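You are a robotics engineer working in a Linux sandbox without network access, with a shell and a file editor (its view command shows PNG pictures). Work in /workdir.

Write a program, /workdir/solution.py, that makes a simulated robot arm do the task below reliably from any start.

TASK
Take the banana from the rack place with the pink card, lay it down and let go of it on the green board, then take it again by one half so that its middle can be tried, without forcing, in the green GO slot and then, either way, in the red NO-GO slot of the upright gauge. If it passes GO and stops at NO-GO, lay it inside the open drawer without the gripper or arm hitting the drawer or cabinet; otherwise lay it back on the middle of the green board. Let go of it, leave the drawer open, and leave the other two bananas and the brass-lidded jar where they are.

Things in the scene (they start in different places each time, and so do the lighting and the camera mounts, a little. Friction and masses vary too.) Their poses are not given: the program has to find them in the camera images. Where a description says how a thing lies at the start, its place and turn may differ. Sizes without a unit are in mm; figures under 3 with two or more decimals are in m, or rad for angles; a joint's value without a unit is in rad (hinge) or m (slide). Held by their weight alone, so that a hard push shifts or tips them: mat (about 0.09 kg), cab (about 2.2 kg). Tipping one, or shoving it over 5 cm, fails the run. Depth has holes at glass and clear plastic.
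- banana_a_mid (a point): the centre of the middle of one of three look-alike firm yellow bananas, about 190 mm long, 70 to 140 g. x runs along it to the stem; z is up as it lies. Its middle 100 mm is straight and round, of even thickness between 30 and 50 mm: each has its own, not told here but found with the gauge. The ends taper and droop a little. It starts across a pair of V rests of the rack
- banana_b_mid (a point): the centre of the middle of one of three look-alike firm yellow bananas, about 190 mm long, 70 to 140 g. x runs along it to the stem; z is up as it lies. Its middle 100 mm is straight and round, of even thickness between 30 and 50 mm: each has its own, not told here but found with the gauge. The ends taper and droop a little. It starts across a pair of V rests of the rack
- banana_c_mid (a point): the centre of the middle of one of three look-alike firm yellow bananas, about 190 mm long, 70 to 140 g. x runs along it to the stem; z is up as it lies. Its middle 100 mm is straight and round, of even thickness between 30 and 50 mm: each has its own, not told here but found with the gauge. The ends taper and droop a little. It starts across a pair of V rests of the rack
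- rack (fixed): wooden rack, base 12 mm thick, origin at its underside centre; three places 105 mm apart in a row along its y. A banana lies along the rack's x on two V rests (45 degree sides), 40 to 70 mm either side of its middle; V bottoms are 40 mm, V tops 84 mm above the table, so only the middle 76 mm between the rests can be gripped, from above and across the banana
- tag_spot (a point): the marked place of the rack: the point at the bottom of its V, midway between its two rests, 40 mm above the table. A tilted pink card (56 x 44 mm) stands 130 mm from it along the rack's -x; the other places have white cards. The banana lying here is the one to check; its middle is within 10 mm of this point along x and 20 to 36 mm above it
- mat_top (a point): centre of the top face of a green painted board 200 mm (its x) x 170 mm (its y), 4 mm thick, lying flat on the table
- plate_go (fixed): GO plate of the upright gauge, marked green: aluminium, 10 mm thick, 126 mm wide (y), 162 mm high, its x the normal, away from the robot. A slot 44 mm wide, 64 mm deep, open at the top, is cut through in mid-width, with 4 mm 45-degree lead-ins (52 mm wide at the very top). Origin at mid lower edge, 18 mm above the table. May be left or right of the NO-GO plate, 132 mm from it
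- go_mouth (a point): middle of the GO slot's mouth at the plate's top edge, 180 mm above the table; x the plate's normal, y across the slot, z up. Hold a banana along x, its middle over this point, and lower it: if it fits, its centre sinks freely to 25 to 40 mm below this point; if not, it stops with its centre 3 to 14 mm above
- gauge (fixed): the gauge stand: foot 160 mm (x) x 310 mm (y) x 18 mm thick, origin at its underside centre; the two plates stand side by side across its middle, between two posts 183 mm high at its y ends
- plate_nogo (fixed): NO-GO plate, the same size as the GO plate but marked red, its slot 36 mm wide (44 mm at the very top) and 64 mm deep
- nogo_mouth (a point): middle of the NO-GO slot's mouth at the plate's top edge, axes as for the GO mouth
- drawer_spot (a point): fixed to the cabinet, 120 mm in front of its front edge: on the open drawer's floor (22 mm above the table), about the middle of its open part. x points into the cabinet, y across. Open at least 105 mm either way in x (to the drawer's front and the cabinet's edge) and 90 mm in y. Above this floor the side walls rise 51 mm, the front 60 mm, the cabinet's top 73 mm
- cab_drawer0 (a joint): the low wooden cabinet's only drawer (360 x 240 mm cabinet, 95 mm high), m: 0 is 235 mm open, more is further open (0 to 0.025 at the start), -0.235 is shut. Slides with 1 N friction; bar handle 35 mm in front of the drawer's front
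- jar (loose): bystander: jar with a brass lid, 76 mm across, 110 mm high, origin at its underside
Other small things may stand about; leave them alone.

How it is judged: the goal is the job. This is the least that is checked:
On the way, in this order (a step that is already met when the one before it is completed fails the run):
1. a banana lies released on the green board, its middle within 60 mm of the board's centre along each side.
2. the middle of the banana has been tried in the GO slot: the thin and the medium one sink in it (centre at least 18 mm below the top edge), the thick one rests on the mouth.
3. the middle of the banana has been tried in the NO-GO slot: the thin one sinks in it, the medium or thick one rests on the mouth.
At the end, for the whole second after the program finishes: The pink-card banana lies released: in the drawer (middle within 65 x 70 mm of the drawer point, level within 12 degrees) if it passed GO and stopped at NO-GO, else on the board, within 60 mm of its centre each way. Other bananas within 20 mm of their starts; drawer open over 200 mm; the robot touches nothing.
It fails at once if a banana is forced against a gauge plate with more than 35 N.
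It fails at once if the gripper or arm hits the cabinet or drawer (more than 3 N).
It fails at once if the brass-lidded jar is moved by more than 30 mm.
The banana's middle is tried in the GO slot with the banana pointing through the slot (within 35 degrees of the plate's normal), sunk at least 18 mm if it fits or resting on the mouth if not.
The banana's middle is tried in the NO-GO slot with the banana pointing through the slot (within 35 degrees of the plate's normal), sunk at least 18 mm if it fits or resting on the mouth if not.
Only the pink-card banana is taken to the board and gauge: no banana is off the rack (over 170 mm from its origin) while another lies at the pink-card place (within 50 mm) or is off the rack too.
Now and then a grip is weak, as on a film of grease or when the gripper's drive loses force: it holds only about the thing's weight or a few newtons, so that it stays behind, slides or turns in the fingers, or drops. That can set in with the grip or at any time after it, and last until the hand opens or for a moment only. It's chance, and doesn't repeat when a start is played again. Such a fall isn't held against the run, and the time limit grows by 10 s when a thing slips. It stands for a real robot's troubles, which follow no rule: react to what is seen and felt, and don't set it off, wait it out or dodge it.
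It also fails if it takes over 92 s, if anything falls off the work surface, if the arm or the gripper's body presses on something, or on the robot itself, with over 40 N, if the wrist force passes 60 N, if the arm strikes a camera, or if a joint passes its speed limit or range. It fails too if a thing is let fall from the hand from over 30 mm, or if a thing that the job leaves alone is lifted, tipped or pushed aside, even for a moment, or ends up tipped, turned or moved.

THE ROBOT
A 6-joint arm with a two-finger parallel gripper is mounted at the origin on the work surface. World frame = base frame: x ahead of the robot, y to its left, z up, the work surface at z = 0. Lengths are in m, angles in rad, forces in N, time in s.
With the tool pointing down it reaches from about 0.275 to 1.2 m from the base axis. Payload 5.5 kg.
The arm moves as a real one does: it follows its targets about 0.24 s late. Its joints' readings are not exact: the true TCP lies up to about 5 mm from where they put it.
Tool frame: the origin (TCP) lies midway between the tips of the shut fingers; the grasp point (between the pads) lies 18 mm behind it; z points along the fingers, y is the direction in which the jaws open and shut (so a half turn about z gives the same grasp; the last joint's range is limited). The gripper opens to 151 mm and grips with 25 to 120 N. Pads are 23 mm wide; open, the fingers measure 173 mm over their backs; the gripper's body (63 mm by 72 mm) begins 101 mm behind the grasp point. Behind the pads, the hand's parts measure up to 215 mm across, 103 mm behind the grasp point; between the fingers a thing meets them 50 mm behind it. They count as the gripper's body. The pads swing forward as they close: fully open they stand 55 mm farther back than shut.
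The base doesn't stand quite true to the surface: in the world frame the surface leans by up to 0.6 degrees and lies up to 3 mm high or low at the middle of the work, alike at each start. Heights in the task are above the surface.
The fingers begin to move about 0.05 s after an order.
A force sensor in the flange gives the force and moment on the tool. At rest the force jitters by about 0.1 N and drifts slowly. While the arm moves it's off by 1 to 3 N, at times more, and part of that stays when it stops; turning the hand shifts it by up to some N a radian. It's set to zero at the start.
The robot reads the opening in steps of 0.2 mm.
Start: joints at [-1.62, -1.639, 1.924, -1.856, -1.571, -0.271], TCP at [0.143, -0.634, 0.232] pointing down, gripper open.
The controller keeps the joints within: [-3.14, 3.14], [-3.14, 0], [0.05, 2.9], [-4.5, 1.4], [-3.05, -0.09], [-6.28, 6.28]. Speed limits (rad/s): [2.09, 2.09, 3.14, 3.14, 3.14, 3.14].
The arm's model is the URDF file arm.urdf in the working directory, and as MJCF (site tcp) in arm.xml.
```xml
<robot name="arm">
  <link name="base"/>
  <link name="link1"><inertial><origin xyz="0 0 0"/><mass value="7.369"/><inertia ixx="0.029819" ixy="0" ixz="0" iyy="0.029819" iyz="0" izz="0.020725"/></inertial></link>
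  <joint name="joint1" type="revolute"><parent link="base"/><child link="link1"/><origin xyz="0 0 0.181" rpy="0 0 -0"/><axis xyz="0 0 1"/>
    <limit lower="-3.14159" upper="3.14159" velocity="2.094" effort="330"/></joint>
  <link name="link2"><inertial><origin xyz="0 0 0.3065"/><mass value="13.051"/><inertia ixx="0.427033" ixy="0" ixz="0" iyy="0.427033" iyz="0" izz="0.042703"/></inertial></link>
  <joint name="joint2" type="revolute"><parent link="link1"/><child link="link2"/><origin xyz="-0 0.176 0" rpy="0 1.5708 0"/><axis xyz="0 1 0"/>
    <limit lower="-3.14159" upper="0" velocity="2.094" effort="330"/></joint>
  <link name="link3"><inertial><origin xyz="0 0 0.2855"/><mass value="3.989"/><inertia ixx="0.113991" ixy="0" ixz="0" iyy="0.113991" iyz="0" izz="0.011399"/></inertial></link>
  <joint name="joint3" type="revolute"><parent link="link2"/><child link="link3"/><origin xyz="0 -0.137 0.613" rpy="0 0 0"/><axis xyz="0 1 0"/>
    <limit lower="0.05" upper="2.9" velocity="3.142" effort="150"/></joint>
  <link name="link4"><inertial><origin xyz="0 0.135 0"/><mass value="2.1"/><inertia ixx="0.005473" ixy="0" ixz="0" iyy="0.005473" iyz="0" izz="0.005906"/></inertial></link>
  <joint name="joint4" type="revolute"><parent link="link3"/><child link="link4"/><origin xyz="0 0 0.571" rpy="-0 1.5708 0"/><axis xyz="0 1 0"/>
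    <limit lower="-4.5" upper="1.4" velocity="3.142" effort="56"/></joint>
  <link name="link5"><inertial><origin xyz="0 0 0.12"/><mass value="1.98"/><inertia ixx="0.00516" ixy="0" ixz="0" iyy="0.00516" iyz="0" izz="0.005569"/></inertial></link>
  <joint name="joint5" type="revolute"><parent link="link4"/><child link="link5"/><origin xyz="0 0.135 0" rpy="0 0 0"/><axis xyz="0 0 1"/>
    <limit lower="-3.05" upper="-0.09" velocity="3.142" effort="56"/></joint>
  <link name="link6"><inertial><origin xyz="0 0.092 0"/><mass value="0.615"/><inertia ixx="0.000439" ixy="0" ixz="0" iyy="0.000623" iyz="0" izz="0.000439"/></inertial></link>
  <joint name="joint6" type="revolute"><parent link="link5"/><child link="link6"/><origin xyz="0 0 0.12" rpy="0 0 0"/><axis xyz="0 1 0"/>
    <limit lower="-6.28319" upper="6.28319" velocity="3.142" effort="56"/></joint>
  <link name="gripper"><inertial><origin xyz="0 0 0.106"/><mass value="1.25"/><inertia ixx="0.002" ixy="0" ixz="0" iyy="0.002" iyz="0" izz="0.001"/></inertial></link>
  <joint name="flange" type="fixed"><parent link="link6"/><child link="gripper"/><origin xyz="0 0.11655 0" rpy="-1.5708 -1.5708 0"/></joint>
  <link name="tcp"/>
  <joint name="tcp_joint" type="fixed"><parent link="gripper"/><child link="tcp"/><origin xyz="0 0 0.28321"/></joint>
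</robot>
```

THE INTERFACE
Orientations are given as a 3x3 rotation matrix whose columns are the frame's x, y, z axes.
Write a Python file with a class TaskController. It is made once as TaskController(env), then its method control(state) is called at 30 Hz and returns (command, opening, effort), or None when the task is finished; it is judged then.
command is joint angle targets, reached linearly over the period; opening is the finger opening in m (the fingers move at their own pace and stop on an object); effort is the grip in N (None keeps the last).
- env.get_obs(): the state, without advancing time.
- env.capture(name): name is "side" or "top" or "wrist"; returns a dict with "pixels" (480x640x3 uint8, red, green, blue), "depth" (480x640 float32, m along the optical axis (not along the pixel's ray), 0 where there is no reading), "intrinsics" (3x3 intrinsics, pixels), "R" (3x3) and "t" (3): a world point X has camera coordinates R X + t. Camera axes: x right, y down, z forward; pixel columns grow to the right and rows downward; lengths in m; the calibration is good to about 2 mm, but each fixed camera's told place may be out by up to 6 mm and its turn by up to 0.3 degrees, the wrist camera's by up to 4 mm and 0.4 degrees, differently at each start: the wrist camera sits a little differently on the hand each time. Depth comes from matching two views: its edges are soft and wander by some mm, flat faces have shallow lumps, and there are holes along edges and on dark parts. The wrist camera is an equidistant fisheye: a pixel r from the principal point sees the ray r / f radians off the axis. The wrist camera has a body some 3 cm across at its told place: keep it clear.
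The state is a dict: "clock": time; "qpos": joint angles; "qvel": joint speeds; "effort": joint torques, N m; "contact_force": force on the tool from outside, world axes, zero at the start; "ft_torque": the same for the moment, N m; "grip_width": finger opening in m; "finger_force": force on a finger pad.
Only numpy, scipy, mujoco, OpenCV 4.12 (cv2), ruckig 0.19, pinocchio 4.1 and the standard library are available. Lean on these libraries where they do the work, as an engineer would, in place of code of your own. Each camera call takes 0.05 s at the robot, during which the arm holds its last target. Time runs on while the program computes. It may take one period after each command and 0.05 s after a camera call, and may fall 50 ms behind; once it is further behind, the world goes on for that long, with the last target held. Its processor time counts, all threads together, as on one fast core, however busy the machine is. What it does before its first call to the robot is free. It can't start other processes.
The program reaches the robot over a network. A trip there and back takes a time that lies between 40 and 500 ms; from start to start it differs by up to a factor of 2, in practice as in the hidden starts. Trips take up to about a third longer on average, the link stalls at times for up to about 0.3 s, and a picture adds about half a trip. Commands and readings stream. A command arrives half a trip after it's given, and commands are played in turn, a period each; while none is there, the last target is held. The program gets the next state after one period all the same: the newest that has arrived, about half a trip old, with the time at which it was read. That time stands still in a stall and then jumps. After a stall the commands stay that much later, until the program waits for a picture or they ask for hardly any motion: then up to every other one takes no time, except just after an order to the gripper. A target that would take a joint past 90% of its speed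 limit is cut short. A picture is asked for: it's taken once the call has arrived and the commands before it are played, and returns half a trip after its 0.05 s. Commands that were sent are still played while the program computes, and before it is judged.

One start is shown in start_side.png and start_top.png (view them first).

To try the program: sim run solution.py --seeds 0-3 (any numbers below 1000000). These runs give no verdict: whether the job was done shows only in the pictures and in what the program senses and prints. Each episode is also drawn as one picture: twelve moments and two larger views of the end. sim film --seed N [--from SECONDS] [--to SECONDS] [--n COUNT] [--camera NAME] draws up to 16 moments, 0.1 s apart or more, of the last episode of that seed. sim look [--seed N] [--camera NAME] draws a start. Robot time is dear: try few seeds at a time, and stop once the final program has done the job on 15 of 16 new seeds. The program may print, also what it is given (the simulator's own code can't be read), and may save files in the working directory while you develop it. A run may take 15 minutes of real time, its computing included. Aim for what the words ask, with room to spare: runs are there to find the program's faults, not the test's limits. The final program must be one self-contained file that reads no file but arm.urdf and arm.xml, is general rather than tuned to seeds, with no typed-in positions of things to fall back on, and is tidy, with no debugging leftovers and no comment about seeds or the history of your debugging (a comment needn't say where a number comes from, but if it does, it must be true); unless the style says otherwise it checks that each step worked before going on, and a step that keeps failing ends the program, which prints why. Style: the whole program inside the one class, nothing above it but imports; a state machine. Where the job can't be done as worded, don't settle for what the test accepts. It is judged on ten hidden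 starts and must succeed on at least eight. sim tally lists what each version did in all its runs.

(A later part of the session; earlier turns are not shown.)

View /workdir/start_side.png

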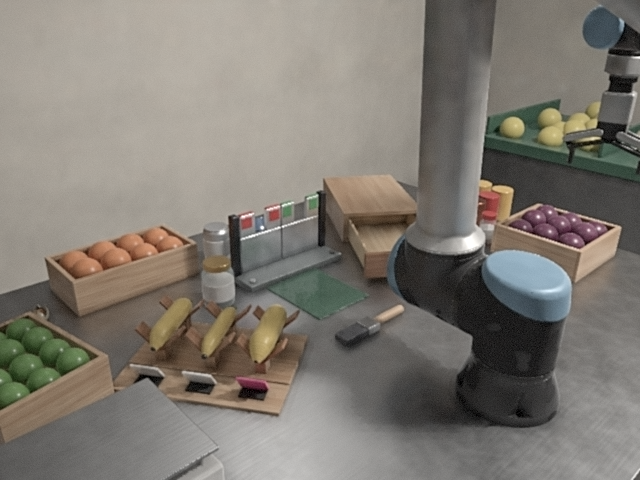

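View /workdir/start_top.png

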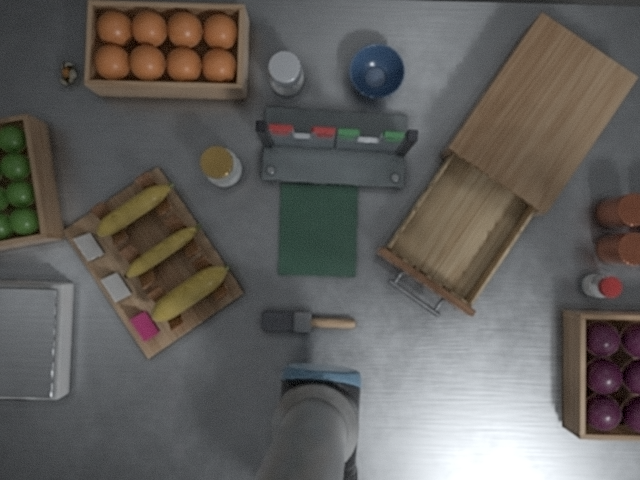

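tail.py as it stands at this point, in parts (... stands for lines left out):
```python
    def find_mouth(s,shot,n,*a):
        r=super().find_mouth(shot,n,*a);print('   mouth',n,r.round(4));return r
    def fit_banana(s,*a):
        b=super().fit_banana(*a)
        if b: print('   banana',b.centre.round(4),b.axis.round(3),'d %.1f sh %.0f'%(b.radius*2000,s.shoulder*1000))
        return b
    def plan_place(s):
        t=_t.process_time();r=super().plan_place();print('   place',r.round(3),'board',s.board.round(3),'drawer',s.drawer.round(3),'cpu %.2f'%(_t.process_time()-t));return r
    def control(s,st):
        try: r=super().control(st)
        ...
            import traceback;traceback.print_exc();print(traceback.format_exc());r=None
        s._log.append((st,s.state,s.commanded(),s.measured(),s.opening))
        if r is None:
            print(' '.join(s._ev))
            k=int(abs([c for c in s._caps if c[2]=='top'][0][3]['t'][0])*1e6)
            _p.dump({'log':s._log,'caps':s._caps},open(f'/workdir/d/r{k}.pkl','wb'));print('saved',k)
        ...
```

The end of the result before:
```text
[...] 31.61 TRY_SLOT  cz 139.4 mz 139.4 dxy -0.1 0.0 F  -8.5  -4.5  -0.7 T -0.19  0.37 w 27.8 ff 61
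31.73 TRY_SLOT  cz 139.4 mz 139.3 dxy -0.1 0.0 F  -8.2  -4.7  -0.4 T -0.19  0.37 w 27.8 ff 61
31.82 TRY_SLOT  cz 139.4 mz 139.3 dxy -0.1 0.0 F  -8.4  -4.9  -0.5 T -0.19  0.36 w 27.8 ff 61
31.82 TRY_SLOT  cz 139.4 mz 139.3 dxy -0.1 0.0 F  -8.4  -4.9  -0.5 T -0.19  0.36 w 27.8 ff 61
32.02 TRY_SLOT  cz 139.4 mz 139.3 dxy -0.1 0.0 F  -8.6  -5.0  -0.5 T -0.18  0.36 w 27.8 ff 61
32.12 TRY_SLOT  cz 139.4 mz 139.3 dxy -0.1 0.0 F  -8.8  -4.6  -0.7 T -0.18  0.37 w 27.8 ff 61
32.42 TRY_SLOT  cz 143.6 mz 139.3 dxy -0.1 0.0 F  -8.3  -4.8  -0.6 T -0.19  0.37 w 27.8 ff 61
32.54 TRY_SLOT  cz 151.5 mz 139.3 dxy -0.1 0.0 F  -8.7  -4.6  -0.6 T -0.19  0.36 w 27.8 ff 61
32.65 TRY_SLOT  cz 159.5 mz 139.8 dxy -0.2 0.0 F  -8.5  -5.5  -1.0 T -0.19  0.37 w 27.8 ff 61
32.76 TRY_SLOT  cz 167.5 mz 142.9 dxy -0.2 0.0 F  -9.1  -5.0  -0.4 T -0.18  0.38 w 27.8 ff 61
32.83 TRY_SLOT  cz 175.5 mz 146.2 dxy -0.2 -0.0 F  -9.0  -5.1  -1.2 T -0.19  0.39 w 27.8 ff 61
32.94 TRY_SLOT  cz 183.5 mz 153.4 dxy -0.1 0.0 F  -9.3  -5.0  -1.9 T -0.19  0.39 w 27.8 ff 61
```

```bash
cd /workdir; python - <<'E'
s=open('solution.py').read()
def rep(a,b):
    global s
    assert s.count(a)==1,(s.count(a),a)
    s=s.replace(a,b)
def between(a,b,new):
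    global s
    i=s.index(a);j=s.index(b,i) if b else len(s)
    s=s[:i]+new+s[j:]
rep("MAX_FAULTS = 4 ","MAX_FAULTS = 5 ")
between("    # Handling.","    class Fault",'''    # The hand.
    PAD_GIVE = 5e-5             # m by which the opening reads short, per N of grip
    SENSOR_LEVER = 0.385        # from the pads to the point that moments are given about
    PADS = np.array([0.0, 0.0, -0.014])     # where they pinch the banana, in the tool frame
    LEAST_REACH = 0.30

    # Handling.
    GRIP_FORCE = 60.0
    LIGHT_GRIP = 25.0
    HALF_GRIP = 0.036           # from the banana's middle to the pads
    FINGER_ROOM = 0.024         # opening beyond the banana's thickness
    LOOK_OPENING = 0.075
    CRUISE_HEIGHT = 0.26        # above everything on the table
    HOVER = 0.045               # banana's centre above a slot's mouth, for aiming
    SUNK = 0.030                # banana's centre below the mouth, if it fits

''')
rep("self.forces = deque(maxlen=6)","self.wrenches = deque(maxlen=6)")
between("        self.table = None ","        self.obstacles = None",'''        self.overview = None        # the picture from the top camera
        self.close_up = None        # the last picture of the lying banana
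        self.table = None           # z of the table as a plane in (x, y, 1)
''')
between("        self.thickness = None","        self.laid_on_board = False",'''        self.thickness = None       # as the fingers measure it
        self.shoulder = None        # from its middle to where the taper is well under way
        self.pickup = None          # pose of the grip, until the banana is carried off
        self.grip_width = None      # opening to be kept while the banana is carried
        self.firm = False           # the grip has kept its force and its opening
''')
rep('''"LAY_DOWN": self.lay_down, "SEARCH": self.search, "FINISH": self.finish,''','''"LAY_DOWN": self.lay_down, "PUT_BACK": self.put_back, "SEARCH": self.search,
            "FINISH": self.finish,''')
rep('''self.forces.append(np.array(state["contact_force"]))''','''self.wrenches.append(np.r_[state["contact_force"], state["ft_torque"]])''')
rep('''                if self.watch_grip and state["grip_width"] < self.thickness - 0.003:
                    raise self.Fault("the banana slipped in the fingers", "CHECK_GRIP")
''','''                self.watch_grip()
''')
rep('''        self.watch_grip = False
        self.aim(self.measured())
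''','''        """Halt, without going any lower, and take up the state that the fault asks for."""
        halt = self.measured()
        halt[2] = max(halt[2], self.commanded()[2])
        self.aim(halt)
''')
rep('''    def report(self, text):''','''    def watch_grip(self):
        if self.grip_width is None:
            return
        if self.obs["grip_width"] < self.grip_width - 0.003:
            reason = "the banana is slipping out of the fingers"
        elif self.firm and self.obs["finger_force"] < self.LIGHT_GRIP / 2:
            reason = "the grip has lost its force"
        else:
            return
        self.grip_width, self.firm = None, False
        raise self.Fault(reason, "CHECK_GRIP")

    def report(self, text):''')
between("    def survey(self):","    # ------------------------------------------------------------------- motion",'''    def survey(self):
        """Find everything roughly from above, while the arm is out of the way."""
        yield from self.move(self.home, 0.5)
        yield from self.settle(0.0002)
        wrist = self.env.capture("wrist")
        position, rotation = self.forward(self.obs["qpos"])
        self.mount = (rotation.T @ wrist["R"].T,
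                      rotation.T @ (-wrist["R"].T @ wrist["t"] - position))
        shot = self.overview = self.capture("top")
        self.table, self.others = shot.table, []
        self.banana, self.others = self.find_marked_banana(shot)
        self.mouths = self.find_gauge(shot)
        self.drawer = self.find_drawer(shot, self.find_cabinet(shot))
        return "INSPECT"

    def inspect(self):
        """Measure the drawer, gauge and board with the wrist camera on the way over."""
        yield from self.move(self.viewpoint(self.drawer, 0.0, self.CRUISE_HEIGHT), 0.7)
        over_drawer = yield from self.look()
        drawer = self.find_drawer(over_drawer, self.offset(self.drawer, self.DRAWER_SPOT))

        gauge = np.mean(list(self.mouths.values()), axis=0)
        yield from self.move(self.viewpoint(gauge, -0.065, self.CRUISE_HEIGHT), 0.7)
        over_gauge = yield from self.look()
        mouths = {name: self.find_mouth(over_gauge, name) for name in self.mouths}
        self.jaw_centre = self.find_jaw_centre(over_gauge)

        # From here on, everything is placed as the wrist camera sees it.
        shift = np.mean([mouths[name] - self.mouths[name] for name in mouths], axis=0)[:2]
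        self.drawer, self.mouths, self.table = drawer, mouths, over_gauge.table
        top = self.overview
        top.points[..., :2] += shift
        top.points[..., 2] = top.height + self.table_z(np.moveaxis(top.points, 2, 0))
        for banana in [self.banana, *self.others]:
            banana.centre[:2] += shift
        self.board = self.find_board([top, over_gauge])
        points = np.vstack([self.standing_points(shot) for shot in (top, over_drawer)])
        self.obstacles = self.without(points, self.banana, 0.04)
        return "LOCATE"

    def locate(self):
        """Measure the lying banana from close by and decide what it needs next."""
        pose = np.r_[self.banana.centre, self.outward(self.heading(self.banana.axis))]
        view = self.viewpoint(pose, -0.045, pose[2] + 0.10)
        view[2] = max(view[2], self.clear_height(view, view))
        yield from self.travel(view)
        self.close_up = yield from self.look()
        pixels = self.banana_pixels(self.close_up, self.banana.centre, 0.08)
        if pixels is None:
            raise self.Fault("the banana is not where it was expected", "SEARCH")
        self.banana, whole = self.fit_banana(self.close_up, *pixels)
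        if not whole:
            raise self.Fault("can't make out the whole banana", "LOCATE")
        if self.next_slot() is None and self.at_destination(self.banana):
            return "FINISH"
        return "GRIP"

    def grip(self):
        """Take the banana, by one half if the gauge is next, and lift it a little."""
        pose = self.plan_grip()
        thickness = self.thickness or 2 * self.banana.radius
        self.opening = thickness + self.FINGER_ROOM
        yield from self.travel(pose + [0, 0, thickness + 0.01, 0])
        yield from self.settle(0.015)
        yield from self.move(pose + [0, 0, 0.012, 0], 0.1, blend=0.002)
        if (yield from self.press(pose[2], 0.03, 8.0)):
            yield from self.rise(0.08)
            raise self.Fault("the fingers met something on the way down", "LOCATE")

        # The pads swing forward as they squeeze: full force comes only with the lift.
        self.opening, self.effort = 0.0, self.LIGHT_GRIP
        width = yield from self.fingers_at_rest()
        felt = width + self.PAD_GIVE * self.obs["finger_force"]
        if abs(felt - thickness) > 0.007:
            yield from self.let_go(thickness)
            raise self.Fault(f"the fingers shut to {width * 1000:.0f} mm", "LOCATE")
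        self.thickness = self.thickness or felt
        self.pickup = pose
        self.aim(pose + [0, 0, 0.028, 0], 0.1)
        yield from self.wait(0.15)
        self.effort, self.firm = self.GRIP_FORCE, True
        yield from self.move(self.goal, 0.1)
        return "CHECK_GRIP"

    def check_grip(self):
        """See whether and how the banana sits in the hand."""
        yield from self.settle(0.002)
        width = yield from self.fingers_at_rest()
        self.see_held((yield from self.look()))
        self.grip_width = width
        self.firm &= (self.obs["finger_force"] > self.LIGHT_GRIP / 2
                      and width > self.thickness - self.PAD_GIVE * self.effort - 0.003)
        if self.pickup is not None:
            tilt_change = abs(self.held.axis[2]) - abs(self.banana.axis[2])
            if not self.firm or abs(tilt_change) > 0.08 or self.held.centre[2] > 0.025:
                raise self.Fault("the banana did not come up properly", "PUT_BACK")
            self.pickup = None
        if self.laid_on_board and self.next_slot() and self.fit_for_gauge():
            return "TRY_SLOT"
        return "LAY_DOWN"

    def try_slot(self):
        """Aim the banana's middle at the next slot and lower it by feel."""
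        name = self.next_slot()
        above = np.array([0, 0, self.HOVER, 0])
        start = self.hand_pose(self.mouths[name] + above)
        if self.goal[2] < start[2] - self.HOVER:
            yield from self.move(np.r_[self.goal[:2], start[2], self.goal[3]], 0.3)
            yield from self.look_at_held()
        yield from self.travel(start)
        for _ in range(3):
            self.mouths[name] = self.find_mouth((yield from self.look_at_held()), name)
            level = self.hand_pose(self.mouths[name])
            error = level + above - self.goal
            yield from self.move(level + above, 0.1)
            if np.linalg.norm(error[:2]) < 0.005 and abs(error[3]) < 0.03:
                break

        yield from self.move(level + [0, 0, 0.018, 0], 0.08)
        yield from self.settle()
        try:
            sank = yield from self.feel_down(level)
            height = self.measured()[2] - level[2]
            yield from self.look_at_held()
        except self.Fault:
            yield from self.move(np.r_[self.goal[:2], level[2] + self.HOVER, self.goal[3]], 0.08)
            raise
        yield from self.move(np.r_[self.goal[:2], level[2] + self.HOVER, self.goal[3]], 0.08)
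        spare = self.SLOT_WIDTH[name] - self.thickness
        if abs(spare) > 0.002 and sank != (spare > 0):
            raise self.Fault(f"the {name} trial contradicts the fingers' opening", "CHECK_GRIP")
        self.passes[name] = sank
        self.report(f"{name}: {'sinks' if sank else 'rests on the mouth'}, "
                    f"centre {height * 1000:+.0f} mm from the top edge")
        return "TRY_SLOT" if self.next_slot() else "LAY_DOWN"

    def lay_down(self):
        """Lay the banana in the drawer or on the board and let go of it."""
        tilted = abs(self.held.axis[2]) > 0.12
        place = self.plan_place(self.drawer if self.belongs_in_drawer() and not tilted else self.board)
        radius = self.thickness / 2
        middle = place + [0, 0, radius, 0]
        if tilted:
            yield from self.lay_down_tilted(middle)
        else:
            pose = self.hand_pose(middle)
            over = np.r_[pose[:2], max(self.clear_height(self.goal, pose), pose[2] + 0.03), pose[3]]
            yield from self.travel(over)
            yield from self.look_at_held()
            # Never so low that the fingertips could touch.
            lowest = max(pose[2] - 0.004, place[2] + 0.004 - self.tip_retreat(self.thickness))
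            yield from self.move(pose + [0, 0, 0.005 + 0.06 * abs(self.held.axis[2]), 0], 0.15)
            yield from self.settle()
            yield from self.press(lowest, 0.004, 2.0)
        self.laid_on_board = True
        self.banana.centre, self.banana.axis = middle[:3], self.direction(place[3])
        yield from self.let_go(self.thickness)
        return "LOCATE"

    def put_back(self):
        """Set a banana that is badly held down where it was, to take it afresh."""
        self.grip_width, self.effort = None, self.LIGHT_GRIP
        yield from self.press(self.pickup[2] + 0.003, 0.015, 6.0)
        yield from self.let_go(self.thickness)
        return "LOCATE"

    def search(self):
        """Find a banana that got away: below the hand first, then further off."""
        self.held = self.pickup = self.grip_width = None
        lost_at = self.goal
        yield from self.move(np.r_[lost_at[:2], max(lost_at[2], self.CRUISE_HEIGHT), lost_at[3]], 0.3)
        yield from self.settle(0.01)
        self.opening = self.LOOK_OPENING
        gauge = np.mean(list(self.mouths.values()), axis=0)
        rack = np.r_[np.mean([other.centre for other in self.others + [self.banana]], axis=0), 0]
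        places = [self.offset(self.board, -0.08), self.offset(gauge, 0.03), rack, self.drawer]
        places.sort(key=lambda place: np.hypot(*(place - lost_at)[:2]))
        for place in [lost_at, *places]:
            yield from self.move(self.viewpoint(place, 0.0, self.CRUISE_HEIGHT), 0.5)
            found = self.stray_bananas((yield from self.look()))
            if found:
                self.banana = min(found, key=lambda stray: np.hypot(*(stray.centre - lost_at[:3])[:2]))
                return "LOCATE"
        raise self.Fault("the banana is nowhere to be seen", "SEARCH")

    def finish(self):
        yield from self.settle()
        self.report(f"done: the banana lies {'in the drawer' if self.belongs_in_drawer() else 'on the board'}")
        return "DONE"

    # ----------------------------------------------------------- parts of states

    def look_at_held(self):
        """Take a picture and make sure that the banana has stayed put in the hand."""
        before = self.held
        shot = yield from self.look()
        self.see_held(shot)
        if (np.linalg.norm(self.held.centre - before.centre) > 0.006
                or abs(self.held.axis[2] - before.axis[2]) > 0.06):
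            self.firm = False
            raise self.Fault("the banana has shifted in the fingers", "CHECK_GRIP")
        return shot

    def let_go(self, thickness):
        self.held = self.pickup = self.grip_width = None
        self.opening = thickness + self.FINGER_ROOM
        yield from self.fingers_at_rest()
        yield from self.move(self.goal + [0, 0, 0.10, 0], 0.2, blend=0.02)

    def press(self, lowest, speed, limit):
        """Lower the hand until it is pushed back with `limit`; return whether it was."""
        zero = self.wrench(6)
        for _ in range(round(8.0 / self.PERIOD)):
            height = self.measured()[2]
            if (self.wrench() - zero)[2] > limit:
                self.aim(np.r_[self.goal[:2], height, self.goal[3]])
                return True
            if height < lowest + 0.0007:
                break
            # The target never runs far ahead of the readings, should the link stall.
            self.aim(np.r_[self.goal[:2], max(lowest, height - 0.5 * speed), self.goal[3]], speed)
            yield
        return False

    def feel_down(self, level):
        """Lower the banana into a slot, giving way sideways; return whether it sank.

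        `level` is the hand's pose with the banana's centre at the top edge. Once
        anything is felt, the target stays so close below the arm's reading that the
        arm's own give limits the load to a few newtons.
        """
        yield from self.wait(0.2)
        zero = self.wrench(6)
        along, across = self.direction(level[3]), self.direction(level[3] + np.pi / 2)
        pose, resting = self.goal.copy(), 0.0
        for _ in range(round(14.0 / self.PERIOD)):
            load = self.wrench(3) - zero
            up, side = load[2], load[3:] @ along / self.SENSOR_LEVER
            height = self.measured()[2]
            if height < level[2] - self.SUNK + 0.001:
                return True
            resting = resting + self.PERIOD if up > 2.0 and abs(side) < 2.0 else 0.0
            if resting > 0.6:
                return height < level[2] - 0.02
            speed = 0.005 if height > level[2] - 0.006 else 0.018
            lead = 0.0005 if up > 1.5 or abs(side) > 1.0 else 0.5 * speed
            pose[2] = max(pose[2] - speed * self.PERIOD, height - lead, level[2] - self.SUNK)
            if abs(side) > 0.3:
                pose[:3] += across * np.clip(0.00025 * side, -0.0015, 0.0015) * self.PERIOD
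            self.aim(pose, 0.03)
            yield
        raise self.Fault("the banana neither sinks nor comes to rest", "CHECK_GRIP")

    def lay_down_tilted(self, middle):
        """Stand the banana's low end on the board and swing it down in a light grip."""
        centre, axis = self.held.centre, self.held.axis
        ahead = (centre - self.PADS) @ axis
        side = np.sign(axis[2])
        arm = self.BANANA_REACH - 0.01 + side * ahead
        tilt = np.arctan2(abs(axis[2]), axis[0])
        flat = middle.copy()
        flat[:3] -= self.tool_rotation(middle[3]) @ (self.PADS + [ahead, self.jaw_centre, 0])

        def swung(angle):
            return self.offset(flat, side * arm * (1 - np.cos(angle))) + [0, 0, arm * np.sin(angle), 0]

        yield from self.travel(swung(tilt) + [0, 0, 0.015, 0])
        self.effort = self.LIGHT_GRIP
        yield from self.settle()
        zero = self.wrench(6)
        yield from self.press(flat[2] + 0.006, 0.012, 2.0)
        pose = self.goal.copy()
        below = min(pose[2] - swung(tilt)[2], 0.0)
        for angle in np.arange(tilt, 0, -0.04 * self.PERIOD / arm):
            pose[:2] = swung(angle)[:2]
            if (self.wrench() - zero)[2] < 10.0:
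                pose[2] = max(swung(angle)[2] + below * angle / tilt, flat[2] + 0.008, pose[2] - 0.002)
            self.aim(pose, 0.08)
            yield
        yield from self.settle(0.002)
        yield from self.press(flat[2] + 0.003, 0.008, 6.0)

''')
between("    def force(self, samples=2):","    # ----------------------------------------------------------------- geometry",'''    def wrench(self, samples=2):
        return np.mean(list(self.wrenches)[-samples:], axis=0)

''')
rep("    DRAWER_FLOOR = 0.022\n","    DRAWER_FLOOR = 0.022\n    DRAWER_SPOT = 0.120         # from the cabinet's front edge to the open drawer's middle\n")
s=s.replace("nearest_heading","outward")
rep('''        view[2] = height
        return view''','''        view[:2] *= max(1.0, self.LEAST_REACH / np.hypot(*view[:2]))
        view[2] = height
        return view''')
rep("return self.table @ [position[0], position[1], 1.0]","return self.table[0] * position[0] + self.table[1] * position[1] + self.table[2]")
rep('''        level = np.hypot(*self.held.axis[:2]) > 0.9
        yaw = pose[3] + (self.heading(self.held.axis) if level else 0.0)
''','''        yaw = pose[3] + self.heading(self.held.axis)
''')
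between("    def grip_height(self","    def plan_grip","")
between("    def plan_grip","    def fit_for_gauge",'''    def plan_grip(self):
        """Choose the hand's pose on the lying banana that has room and suits the next step."""
        banana = self.banana
        points = np.vstack([self.standing_points(self.close_up), self.obstacles])
        points = self.without(self.nearby(points, banana.centre, 0.2), banana, banana.radius + 0.012)
        opening = 2 * banana.radius + self.FINGER_ROOM
        # The fingertips reach past the axis, but stay well above the underside.
        depth = 0.6 * banana.radius + self.tip_retreat(2 * banana.radius)
        for_gauge = self.laid_on_board and self.next_slot() is not None
        options = []
        for axis in (banana.axis, -banana.axis):
            yaw = self.wrap(self.heading(axis) + 0.3) - 0.3
            for back in (0.0, 0.015, self.HALF_GRIP):
                pose = np.r_[banana.centre - back * axis - [0, 0, depth], yaw]
                pose = self.offset(pose, 0.0, self.jaw_centre)
                reachable = np.hypot(*pose[:2]) > self.LEAST_REACH
                room = self.hand_clearance(points, pose, opening) if reachable else 0.0
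                detour = (back != self.HALF_GRIP) if for_gauge else back / self.HALF_GRIP
                options.append((min(room, 0.008) - 0.003 * detour - 0.0005 * abs(yaw), room, pose))
        _, room, pose = max(options, key=lambda option: option[0])
        if room < 0.002:
            raise self.Fault("no room for the fingers beside the banana", "LOCATE")
        return pose

    def plan_place(self, target):
        """Choose where the banana's middle goes: central, but with room for it and the hand."""
        points = self.nearby(self.obstacles, target, 0.2)
        points = points[points[:, 2] > target[2] + 0.012]
        opening = self.thickness + self.FINGER_ROOM
        grips = (-self.held.centre[0], -self.HALF_GRIP)

        def merit(ahead, left, turn):
            place = self.offset(target, ahead, left) + [0, 0, 0, turn]
            hands = [self.offset(place, grip) + [0, 0, 0.005, 0] for grip in grips]
            room = min(self.banana_clearance(points, place),
                       *(self.hand_clearance(points, hand, opening) for hand in hands))
            return min(room, 0.02) - 0.2 * np.hypot(ahead, left) - 0.004 * abs(turn), place

        options = [merit(ahead, left, turn) for ahead in (-0.012, 0.0, 0.012)
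                   for left in np.arange(-0.04, 0.041, 0.01) for turn in (-0.6, -0.3, 0.0, 0.3, 0.6)]
        return max(options, key=lambda option: option[0])[1]

''')
rep("return (self.watch_grip and 0.028","return (self.firm and 0.028")
between("    def register(self","    @staticmethod\n    def on_level","")
rep('''        axis = np.linalg.eigh(np.cov(points.T))[1][:, 2]
        low, high = np.percentile((points - centre) @ axis, [1, 99])
        return SimpleNamespace(centre=centre + axis * (low + high) / 2 - [0, 0, 0.012],
                               axis=axis, length=high - low, radius=0.02)''','''        axes = np.linalg.eigh(np.cov(points.T))[1]
        low, high = np.percentile((points - centre) @ axes, [1, 99], axis=0)
        return SimpleNamespace(centre=centre + axes[:, 2] * (low + high)[2] / 2 - [0, 0, 0.012],
                               axis=axes[:, 2], size=high - low, radius=0.02)''')
rep('''        mask = self.yellow(shot) & shot.valid
        for other in self.others:
            mask[mask] = self.axis_distance(shot.points[mask], other) > 0.036
        found = [self.rough_banana(shot.points[blob]) for blob in self.blobs(mask, 250)]
        return [banana for banana in found if 0.11 < banana.length < 0.22]''','''        blobs = self.blobs(self.yellow_but_others(shot), 250)
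        clouds = [shot.points[self.grow(blob, -1) & shot.valid] for blob in blobs]
        found = [self.rough_banana(points) for points in clouds if len(points) > 100]
        return [banana for banana in found if 0.085 < banana.size[2] < 0.22 and banana.size[1] < 0.06]''')
rep('''    def yellow(self, shot):
''','''    def yellow_but_others(self, shot):
        """Yellow pixels, without those on the two bananas that stay on the rack."""
''')
rep('''        return self.grow(self.grow(self.grow(mask, -1), 3), -2)
''','''        for other in self.others:
            mask[mask] = self.axis_distance(shot.points[mask], other) > 0.036
        return self.grow(self.grow(self.grow(mask, -1), 3), -2)
''')
rep('''        mask = self.yellow(shot)
        for other in self.others if self.held is None else []:
            mask[mask] = self.axis_distance(shot.points[mask], other) > 0.036
        for blob in self.blobs(mask, 600):''','''        for blob in self.blobs(self.yellow_but_others(shot), 600):''')
rep("def find_mouth(self, shot, name, resume):","def find_mouth(self, shot, name):")
s=s.replace('''plate", resume)''','''plate", self.state)''').replace('''edge", resume)''','''edge", self.state)''').replace('''mm wide", resume)''','''mm wide", self.state)''')
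rep('''        self.drawer_depth = 0.24
        spot = self.offset(edge, -0.12)''','''        spot = self.offset(edge, -self.DRAWER_SPOT)''')
rep('''            front = max(ends, key=lambda end: len(self.nearby(floor, self.offset(end, -0.12), 0.09)))
''','''            front = max(ends, key=lambda end: len(
                self.nearby(floor, self.offset(end, -self.DRAWER_SPOT), 0.09)))
''')
between("    def fit_banana(self",None,'''    def fit_banana(self, shot, blob, points, outline):
        """The lying banana, and whether all of it was seen and fits a banana's shape."""
        banana = self.rough_banana(points)
        for _ in range(2):
            fitted = self.fit_cylinder(shot, points, outline, banana, (-0.038, 0.038))
            low, high = self.shoulders(shot, blob, banana)
            banana.centre = banana.centre + banana.axis * (low + high) / 2
        if not (fitted and 0.012 < banana.radius < 0.028 and 0.12 < high - low < 0.16):
            return self.rough_banana(points), False
        self.shoulder = self.shoulder or (high - low) / 2
        return banana, True

    def see_held(self, shot):
        """Measure the banana in the hand; its axis points to the camera's side."""
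        rotation, position = self.tool_frame(shot)
        pads = position + rotation @ self.PADS
        width = self.obs["grip_width"]
        pixels = self.banana_pixels(shot, pads, 0.06) if width > 0.005 else None
        if pixels is None:
            gripping = width > 0.005 and self.obs["finger_force"] > self.LIGHT_GRIP / 2
            raise self.Fault("no banana to be seen in the hand", "CHECK_GRIP" if gripping else "SEARCH")
        blob, points, outline = pixels
        banana = self.rough_banana(points)
        banana.axis = banana.axis * np.sign(banana.axis @ rotation @ [1, 0, 0.5])
        banana.centre += banana.axis * ((pads - banana.centre) @ banana.axis)
        banana.radius = self.thickness / 2
        front = self.shoulders(shot, blob, banana)[1]
        for _ in range(2):
            self.fit_cylinder(shot, points, outline, banana, (0.015, max(0.045, front - 0.025)))
        front = self.shoulders(shot, blob, banana)[1]
        middle = banana.centre + banana.axis * (front - self.shoulder)
        self.held = SimpleNamespace(centre=(middle - position) @ rotation, axis=banana.axis @ rotation)
''')
open('solution.py','w').write(s)
t=open('tail.py').read()
t=t.replace("b=super().fit_banana(*a)\n        if b: print('   banana',","b,ok=super().fit_banana(*a)\n        print('   banana',ok,").replace("s.shoulder*1000))\n        return b","(s.shoulder or 0)*1000))\n        return b,ok")
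t=t.replace("def plan_place(s):","def plan_place(s,T):").replace("super().plan_place()","super().plan_place(T)").replace("'board',s.board.round(3),'drawer',s.drawer.round(3)","'target',T.round(3)")
t=t.replace("print(' '.join(s._ev))","""print(' '.join(s._ev),'thick',s.thickness)
            F=np.array([l[0]['contact_force'] for l in s._log]);T=[l[0]['clock'] for l in s._log]
            D=np.array([np.linalg.norm(F[i]-np.median(F[max(0,i-60):i+1],0)) for i in range(len(F))])
            print('   force peaks',[(round(T[i],1),s._log[i][1],round(float(D[i]),1)) for i in range(len(F)) if D[i]>6 and D[i]==D[max(0,i-30):i+30].max()])""")
open('tail.py','w').write(t)
E
sh go.sh 2-5
```

```text
seed 2: stopped at 101.50 s: the program stopped with an error, or used up its computing time (101.5 s, 0.07 s of it while the program computed)
  peaks (forces smoothed over 0.04 s; joint_speed as a share of its limit): {'wrist_N': 15.06, 'joint_speed': 0.65}
  printed:
    Traceback (most recent call last):
      File "/workdir/dev.py", line 1032, in control
        _p.dump({'log':s._log,'caps':s._caps},open(f'/workdir/d/r{k}.pkl','wb'));print('saved',k)
        ~~~~~~~^^^^^^^^^^^^^^^^^^^^^^^^^^^^^^^^^^^^^^^^^^^^^^^^^^^^^^^^^^^^^^^^^
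    OSError: [Errno 27] File too large
       mouth GO [0.6868 0.0381 0.1778 0.0862]
       mouth NO-GO [0.6753 0.1694 0.178  0.0831]
       banana True [0.3611 0.2869 0.065 ] [-0.517  0.856  0.   ] d 29.2 sh 70
       11.1 held [ 19.9   2.2 -11.3] [ 1.     0.018 -0.007] w 27.8 jaw 1.0
       place [ 0.494 -0.032  0.005 -0.555] target [ 0.496 -0.062  0.005  0.045] cpu 0.04
       13.3 held [ 21.8   3.4 -12. ] [1.    0.027 0.003] w 27.8 jaw 1.0
       banana True [ 0.4911 -0.0303  0.0219] [-0.866  0.5   -0.001] d 28.2 sh 70
       22.4 held [ 41.8   4.1 -10.8] [1.    0.014 0.016] w 27.8 jaw 1.0
       24.1 held [ 41.9   3.6 -11.2] [1.    0.018 0.013] w 27.8 jaw 1.0
       26.0 held [35.7  1.  -8.2] [1.    0.004 0.008] w 27.8 jaw 1.0
    [ 26.0 s] TRY_SLOT: the banana has shifted in the fingers
       26.3 held [35.7  1.  -8.2] [1.    0.004 0.012] w 27.8 jaw 1.0
       place [ 0.495 -0.042  0.005 -0.555] target [ 0.496 -0.062  0.005  0.045] cpu 0.04
       28.3 held [ 41.9   3.6 -11.1] [1.    0.014 0.015] w 27.8 jaw 1.0
    [ 28.3 s] LAY_DOWN: the banana has shifted in the fingers
       28.8 held [ 41.9   3.6 -11.2] [1.    0.016 0.011] w 27.8 jaw 1.0
       place [ 0.495 -0.042  0.005 -0.555] target [ 0.496 -0.062  0.005  0.045] cpu 0.03
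       30.3 held [ 41.9   3.6 -11.1] [1.    0.02  0.017] w 27.8 jaw 1.0
       banana True [ 0.4911 -0.0386  0.0218] [-0.869  0.494 -0.001] d 28.0 sh 70
       39.4 held [41.5  4.2 -6.3] [0.999 0.017 0.042] w 27.1 jaw 1.0
       41.2 held [43.5  3.6 -6.4] [0.999 0.007 0.036] w 27.1 jaw 1.0
       43.0 held [35.3  1.2 -3.9] [0.999 0.01  0.043] w 27.1 jaw 1.0
    [ 43.0 s] TRY_SLOT: the banana has shifted in the fingers
       43.4 held [35.3  1.1 -3.7] [0.999 0.011 0.035] w 27.1 jaw 1.0
       place [ 0.495 -0.042  0.005 -0.555] target [ 0.496 -0.062  0.005  0.045] cpu 0.04
       45.3 held [39.4  2.1 -4.8] [ 1.    -0.017  0.024] w 27.1 jaw 1.0
       banana True [ 0.4943 -0.0441  0.0214] [-0.873  0.487  0.003] d 28.3 sh 70
       55.5 held [ 41.8   4.  -11. ] [1.    0.015 0.017] w 27.8 jaw 1.0
       57.4 held [ 41.9   3.6 -11.3] [1.    0.016 0.01 ] w 27.8 jaw 1.0
       59.2 held [35.7  1.  -8.3] [1.    0.004 0.008] w 27.8 jaw 1.0
    [ 59.2 s] TRY_SLOT: the banana has shifted in the fingers
       59.6 held [35.8  1.  -8.4] [1.    0.003 0.005] w 27.8 jaw 1.0
       place [ 0.495 -0.042  0.005 -0.555] target [ 0.496 -0.062  0.005  0.045] cpu 0.03
       61.4 held [ 41.9   3.6 -11.5] [1.    0.017 0.012] w 27.8 jaw 1.0
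    [ 61.4 s] LAY_DOWN: the banana has shifted in the fingers
       61.7 held [ 41.9   3.6 -11.5] [1.    0.015 0.017] w 27.8 jaw 1.0
       place [ 0.495 -0.042  0.005 -0.555] target [ 0.496 -0.062  0.005  0.045] cpu 0.04
       63.3 held [ 41.9   3.7 -11.5] [1.    0.021 0.013] w 27.8 jaw 1.0
       banana True [ 0.4917 -0.0392  0.0215] [-0.876  0.483 -0.   ] d 28.3 sh 70
    [ 73.2 s] CHECK_GRIP: no banana to be seen in the hand
       banana True [ 0.4908 -0.0426  0.0233] [-0.869  0.494  0.015] d 24.2 sh 70
       80.9 held [39.7  3.1 -6.7] [1.    0.002 0.02 ] w 27.6 jaw 1.0
       82.7 held [41.7  2.5 -7.5] [ 1.    -0.007  0.015] w 27.6 jaw 1.0
       84.5 held [35.6  0.1 -4.5] [ 1.    -0.019  0.006] w 27.6 jaw 1.0
    [ 84.5 s] TRY_SLOT: the banana has shifted in the fingers
       84.9 held [33.6  0.1 -4.5] [ 1.   -0.02  0.01] w 27.6 jaw 1.0
       place [ 0.495 -0.042  0.005 -0.555] target [ 0.496 -0.062  0.005  0.045] cpu 0.03
       86.7 held [41.8  2.6 -7.5] [ 1.    -0.003  0.013] w 27.6 jaw 1.0
    [ 86.7 s] LAY_DOWN: the banana has shifted in the fingers
       87.0 held [41.8  2.6 -7.6] [ 1.    -0.003  0.015] w 27.6 jaw 1.0
       place [ 0.495 -0.042  0.005 -0.555] target [ 0.496 -0.062  0.005  0.045] cpu 0.04
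       88.5 held [41.7  2.6 -7.4] [1.    0.001 0.015] w 27.6 jaw 1.0
       banana True [ 0.4916 -0.0395  0.0225] [-0.878  0.478 -0.006] d 26.1 sh 70
       97.6 held [39.8  3.6 -9.3] [1.    0.01  0.017] w 27.8 jaw 1.0
       99.4 held [39.8  3.2 -9.8] [1.    0.011 0.02 ] w 27.8 jaw 1.0
       101.2 held [33.7  0.8 -6.8] [ 1.    -0.005  0.007] w 27.8 jaw 1.0
    [101.2 s] giving up, TRY_SLOT keeps failing: the banana has shifted in the fingers
    SURVEY@0.0 INSPECT@0.0 LOCATE@4.3 GRIP@6.7 CHECK_GRIP@10.5 LAY_DOWN@11.1 LOCATE@16.9 GRIP@18.0 CHECK_GRIP@21.8 TRY_SLOT@22.4 CHECK_GRIP@26.0 LAY_DOWN@26.3 CHECK_GRIP@28.3 LAY_DOWN@28.8 LOCATE@34.3 GRIP@35.2 CHECK_GRIP@38.9 TRY_SLOT@39.4 CHECK_GRIP@43.0 LAY_DOWN@43.4 LOCATE@50.5 GRIP@51.3 CHECK_GRIP@55.0 TRY_SLOT@55.5 CHECK_GRIP@59.2 LAY_DOWN@59.6 CHECK_GRIP@61.4 LAY_DOWN@61.7 LOCATE@67.0 GRIP@67.8 CHECK_GRIP@71.5 SEARCH@73.2 LOCATE@75.1 GRIP@76.7 CHECK_GRIP@80.4 TRY_SLOT@80.9 CHECK_GRIP@84.5 LAY_DOWN@84.9 CHECK_GRIP@86.7 LAY_DOWN@87.0 LOCATE@92.2 GRIP@93.1 CHECK_GRIP@97.0 TRY_SLOT@97.6 FAILED@101.2 thick 0.03154148604512215
       force peaks [(1.6, 'INSPECT', 6.2), (10.4, 'GRIP', 11.0), (16.1, 'LAY_DOWN', 15.8), (21.2, 'GRIP', 12.8), (33.5, 'LAY_DOWN', 18.4), (38.3, 'GRIP', 12.3), (54.3, 'GRIP', 17.7), (66.1, 'LAY_DOWN', 15.5), (71.8, 'CHECK_GRIP', 9.6), (80.0, 'GRIP', 6.4), (91.3, 'LAY_DOWN', 14.2), (96.5, 'GRIP', 13.9)]
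seed 3: ran (17.59 s, 0.06 s of it while the program computed)
  peaks (forces smoothed over 0.04 s; joint_speed as a share of its limit): {'wrist_N': 22.35, 'joint_speed': 0.72}
  printed:
       mouth GO [ 0.6783 -0.05    0.181  -0.0257]
       mouth NO-GO [ 0.6816  0.0818  0.1819 -0.0251]
       banana True [0.4395 0.3272 0.0833] [-0.501  0.866  0.006] d 34.9 sh 74
    [  9.6 s] GRIP: the fingers shut to 45 mm
       banana True [0.4397 0.3271 0.0833] [-0.496  0.868  0.003] d 35.0 sh 74
    [ 10.6 s] GRIP: no room for the fingers beside the banana
       banana True [0.4394 0.3276 0.0833] [-0.498  0.867 -0.003] d 35.1 sh 74
    [ 10.9 s] GRIP: no room for the fingers beside the banana
       banana True [0.4395 0.3275 0.0833] [-0.498  0.867  0.001] d 35.1 sh 74
    [ 14.9 s] GRIP: the fingers shut to 45 mm
       banana True [0.4396 0.3272 0.0832] [-0.495  0.869  0.004] d 35.0 sh 74
    [ 16.1 s] giving up, GRIP keeps failing: no room for the fingers beside the banana
    SURVEY@0.0 INSPECT@0.0 LOCATE@3.8 GRIP@5.8 LOCATE@9.6 GRIP@10.6 LOCATE@10.6 GRIP@10.9 LOCATE@10.9 GRIP@11.2 LOCATE@14.9 GRIP@16.1 FAILED@16.1 thick None
       force peaks [(8.5, 'GRIP', 24.5), (13.9, 'GRIP', 23.3)]
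    saved 13655
seed 4: ran (54.71 s, 0.11 s of it while the program computed)
  peaks (forces smoothed over 0.04 s; joint_speed as a share of its limit): {'wrist_N': 19.94, 'joint_speed': 0.66}
  printed:
       mouth GO [ 0.6327 -0.1345  0.1771 -0.0639]
       mouth NO-GO [ 0.6402 -0.0029  0.1779 -0.0579]
       banana True [0.4166 0.1845 0.0638] [-0.695  0.719  0.007] d 28.6 sh 68
       9.8 held [ 5.7 -0.6 -9.9] [ 1.    -0.007  0.016] w 28.0 jaw 0.3
       place [ 0.426 -0.046  0.006 -0.151] target [ 0.426 -0.046  0.006 -0.151] cpu 0.03
       11.8 held [ 1.6  0.9 -8.5] [ 1.    -0.022  0.011] w 28.0 jaw 0.3
       banana True [ 0.4221 -0.0451  0.0196] [-0.988  0.153  0.008] d 31.7 sh 68
       21.1 held [ 37.8   0.7 -10.6] [1.    0.001 0.009] w 28.2 jaw 0.3
       22.8 held [ 35.9   0.5 -11.1] [1.    0.006 0.013] w 28.2 jaw 0.3
       24.5 held [ 35.9   0.4 -11. ] [1.    0.009 0.013] w 28.2 jaw 0.3
       mouth GO [ 0.6322 -0.1351  0.1773 -0.0547]
       32.9 held [ 35.9   0.6 -10.9] [ 1.    -0.001  0.011] w 28.2 jaw 0.3
    [ 34.2 s] GO: sinks, centre -29 mm from the top edge
       35.7 held [ 35.9   0.3 -11.4] [1.    0.015 0.016] w 28.2 jaw 0.3
       mouth NO-GO [ 0.6415 -0.0036  0.1772 -0.0547]
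       44.2 held [ 35.9   0.4 -11.2] [1.    0.012 0.007] w 28.2 jaw 0.3
    [ 45.4 s] NO-GO: sinks, centre -29 mm from the top edge
       place [ 0.426 -0.046  0.006 -0.151] target [ 0.426 -0.046  0.006 -0.151] cpu 0.03
       46.9 held [ 35.9   0.4 -10.8] [1.    0.007 0.013] w 28.2 jaw 0.3
       banana True [ 0.4268 -0.0455  0.0197] [-0.99   0.142  0.014] d 31.6 sh 68
    [ 53.3 s] done: the banana lies on the board
    SURVEY@0.0 INSPECT@0.0 LOCATE@3.7 GRIP@5.8 CHECK_GRIP@9.2 LAY_DOWN@9.8 LOCATE@16.1 GRIP@17.2 CHECK_GRIP@20.6 TRY_SLOT@21.1 TRY_SLOT@34.2 LAY_DOWN@45.4 LOCATE@52.3 FINISH@53.1 DONE@53.3 thick 0.03165632729077339
       force peaks [(1.4, 'INSPECT', 6.2), (8.7, 'GRIP', 18.5), (15.2, 'LAY_DOWN', 11.9), (51.4, 'LAY_DOWN', 11.9)]
    saved 13627
seed 5: ran (58.26 s)
  peaks (forces smoothed over 0.04 s; joint_speed as a share of its limit): {'wrist_N': 17.47, 'joint_speed': 0.74}
  printed:
       mouth GO [ 0.6864 -0.1381  0.1747 -0.0107]
       mouth NO-GO [ 0.688  -0.0057  0.1753 -0.015 ]
       banana True [0.4673 0.3382 0.0597] [-0.522  0.853 -0.   ] d 31.1 sh 68
       10.4 held [  1.8   1.7 -10.5] [ 1.    -0.01  -0.005] w 28.4 jaw 1.2
       place [0.43  0.001 0.002 0.006] target [0.43  0.001 0.002 0.006] cpu 0.02
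       12.7 held [  7.9   2.3 -13.3] [1.    0.009 0.004] w 28.4 jaw 1.2
    [ 12.7 s] LAY_DOWN: the banana has shifted in the fingers
       12.9 held [  5.9   1.9 -13.4] [1.    0.016 0.018] w 28.4 jaw 1.2
       place [0.43  0.001 0.002 0.006] target [0.43  0.001 0.002 0.006] cpu 0.02
       14.2 held [  5.9   1.8 -13.1] [1.    0.019 0.02 ] w 28.4 jaw 1.2
       banana True [4.253e-01 3.000e-04 2.120e-02] [-1.    -0.016  0.01 ] d 25.5 sh 68
       24.1 held [43.8  2.7 -6.7] [ 1.     0.027 -0.014] w 28.0 jaw 1.2
       25.8 held [43.9  2.5 -6.2] [ 0.999  0.033 -0.014] w 28.0 jaw 1.2
       29.2 held [45.8  4.4 -8.8] [ 1.     0.007 -0.025] w 28.0 jaw 1.2
       mouth GO [ 0.6862 -0.1382  0.1755 -0.0074]
       37.9 held [47.8  4.7 -9. ] [ 1.     0.011 -0.027] w 28.0 jaw 1.2
    [ 39.1 s] GO: sinks, centre -29 mm from the top edge
       40.4 held [45.8  3.9 -8.5] [ 1.     0.004 -0.024] w 28.0 jaw 1.2
       mouth NO-GO [ 0.6889 -0.0064  0.1755 -0.0114]
       48.8 held [45.9  3.5 -8.2] [ 1.     0.017 -0.022] w 28.0 jaw 1.2
    [ 50.0 s] NO-GO: sinks, centre -29 mm from the top edge
       place [0.43  0.001 0.002 0.006] target [0.43  0.001 0.002 0.006] cpu 0.02
       51.6 held [ 49.8   5.6 -10.1] [ 0.999  0.04  -0.003] w 28.0 jaw 1.2
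       banana True [ 4.262e-01 -1.000e-04  2.060e-02] [-1.     0.005  0.008] d 26.4 sh 68
    [ 56.9 s] done: the banana lies on the board
    SURVEY@0.0 INSPECT@0.0 LOCATE@4.1 GRIP@6.2 CHECK_GRIP@9.8 LAY_DOWN@10.4 CHECK_GRIP@12.7 LAY_DOWN@12.9 LOCATE@17.4 GRIP@18.4 CHECK_GRIP@23.6 TRY_SLOT@24.1 TRY_SLOT@39.1 LAY_DOWN@50.0 LOCATE@55.8 FINISH@56.7 DONE@56.9 thick 0.03177872417712212
       force peaks [(9.1, 'GRIP', 14.4), (16.5, 'LAY_DOWN', 15.2), (23.3, 'GRIP', 6.9), (54.8, 'LAY_DOWN', 17.7)]
    saved 9134
seed 2 drawn, picture: /workdir/pics/film_12_2.png
seed 3 drawn, picture: /workdir/pics/film_12_3.png
seed 4 drawn, picture: /workdir/pics/film_12_4.png
seed 5 drawn, picture: /workdir/pics/film_12_5.png
4 run
```

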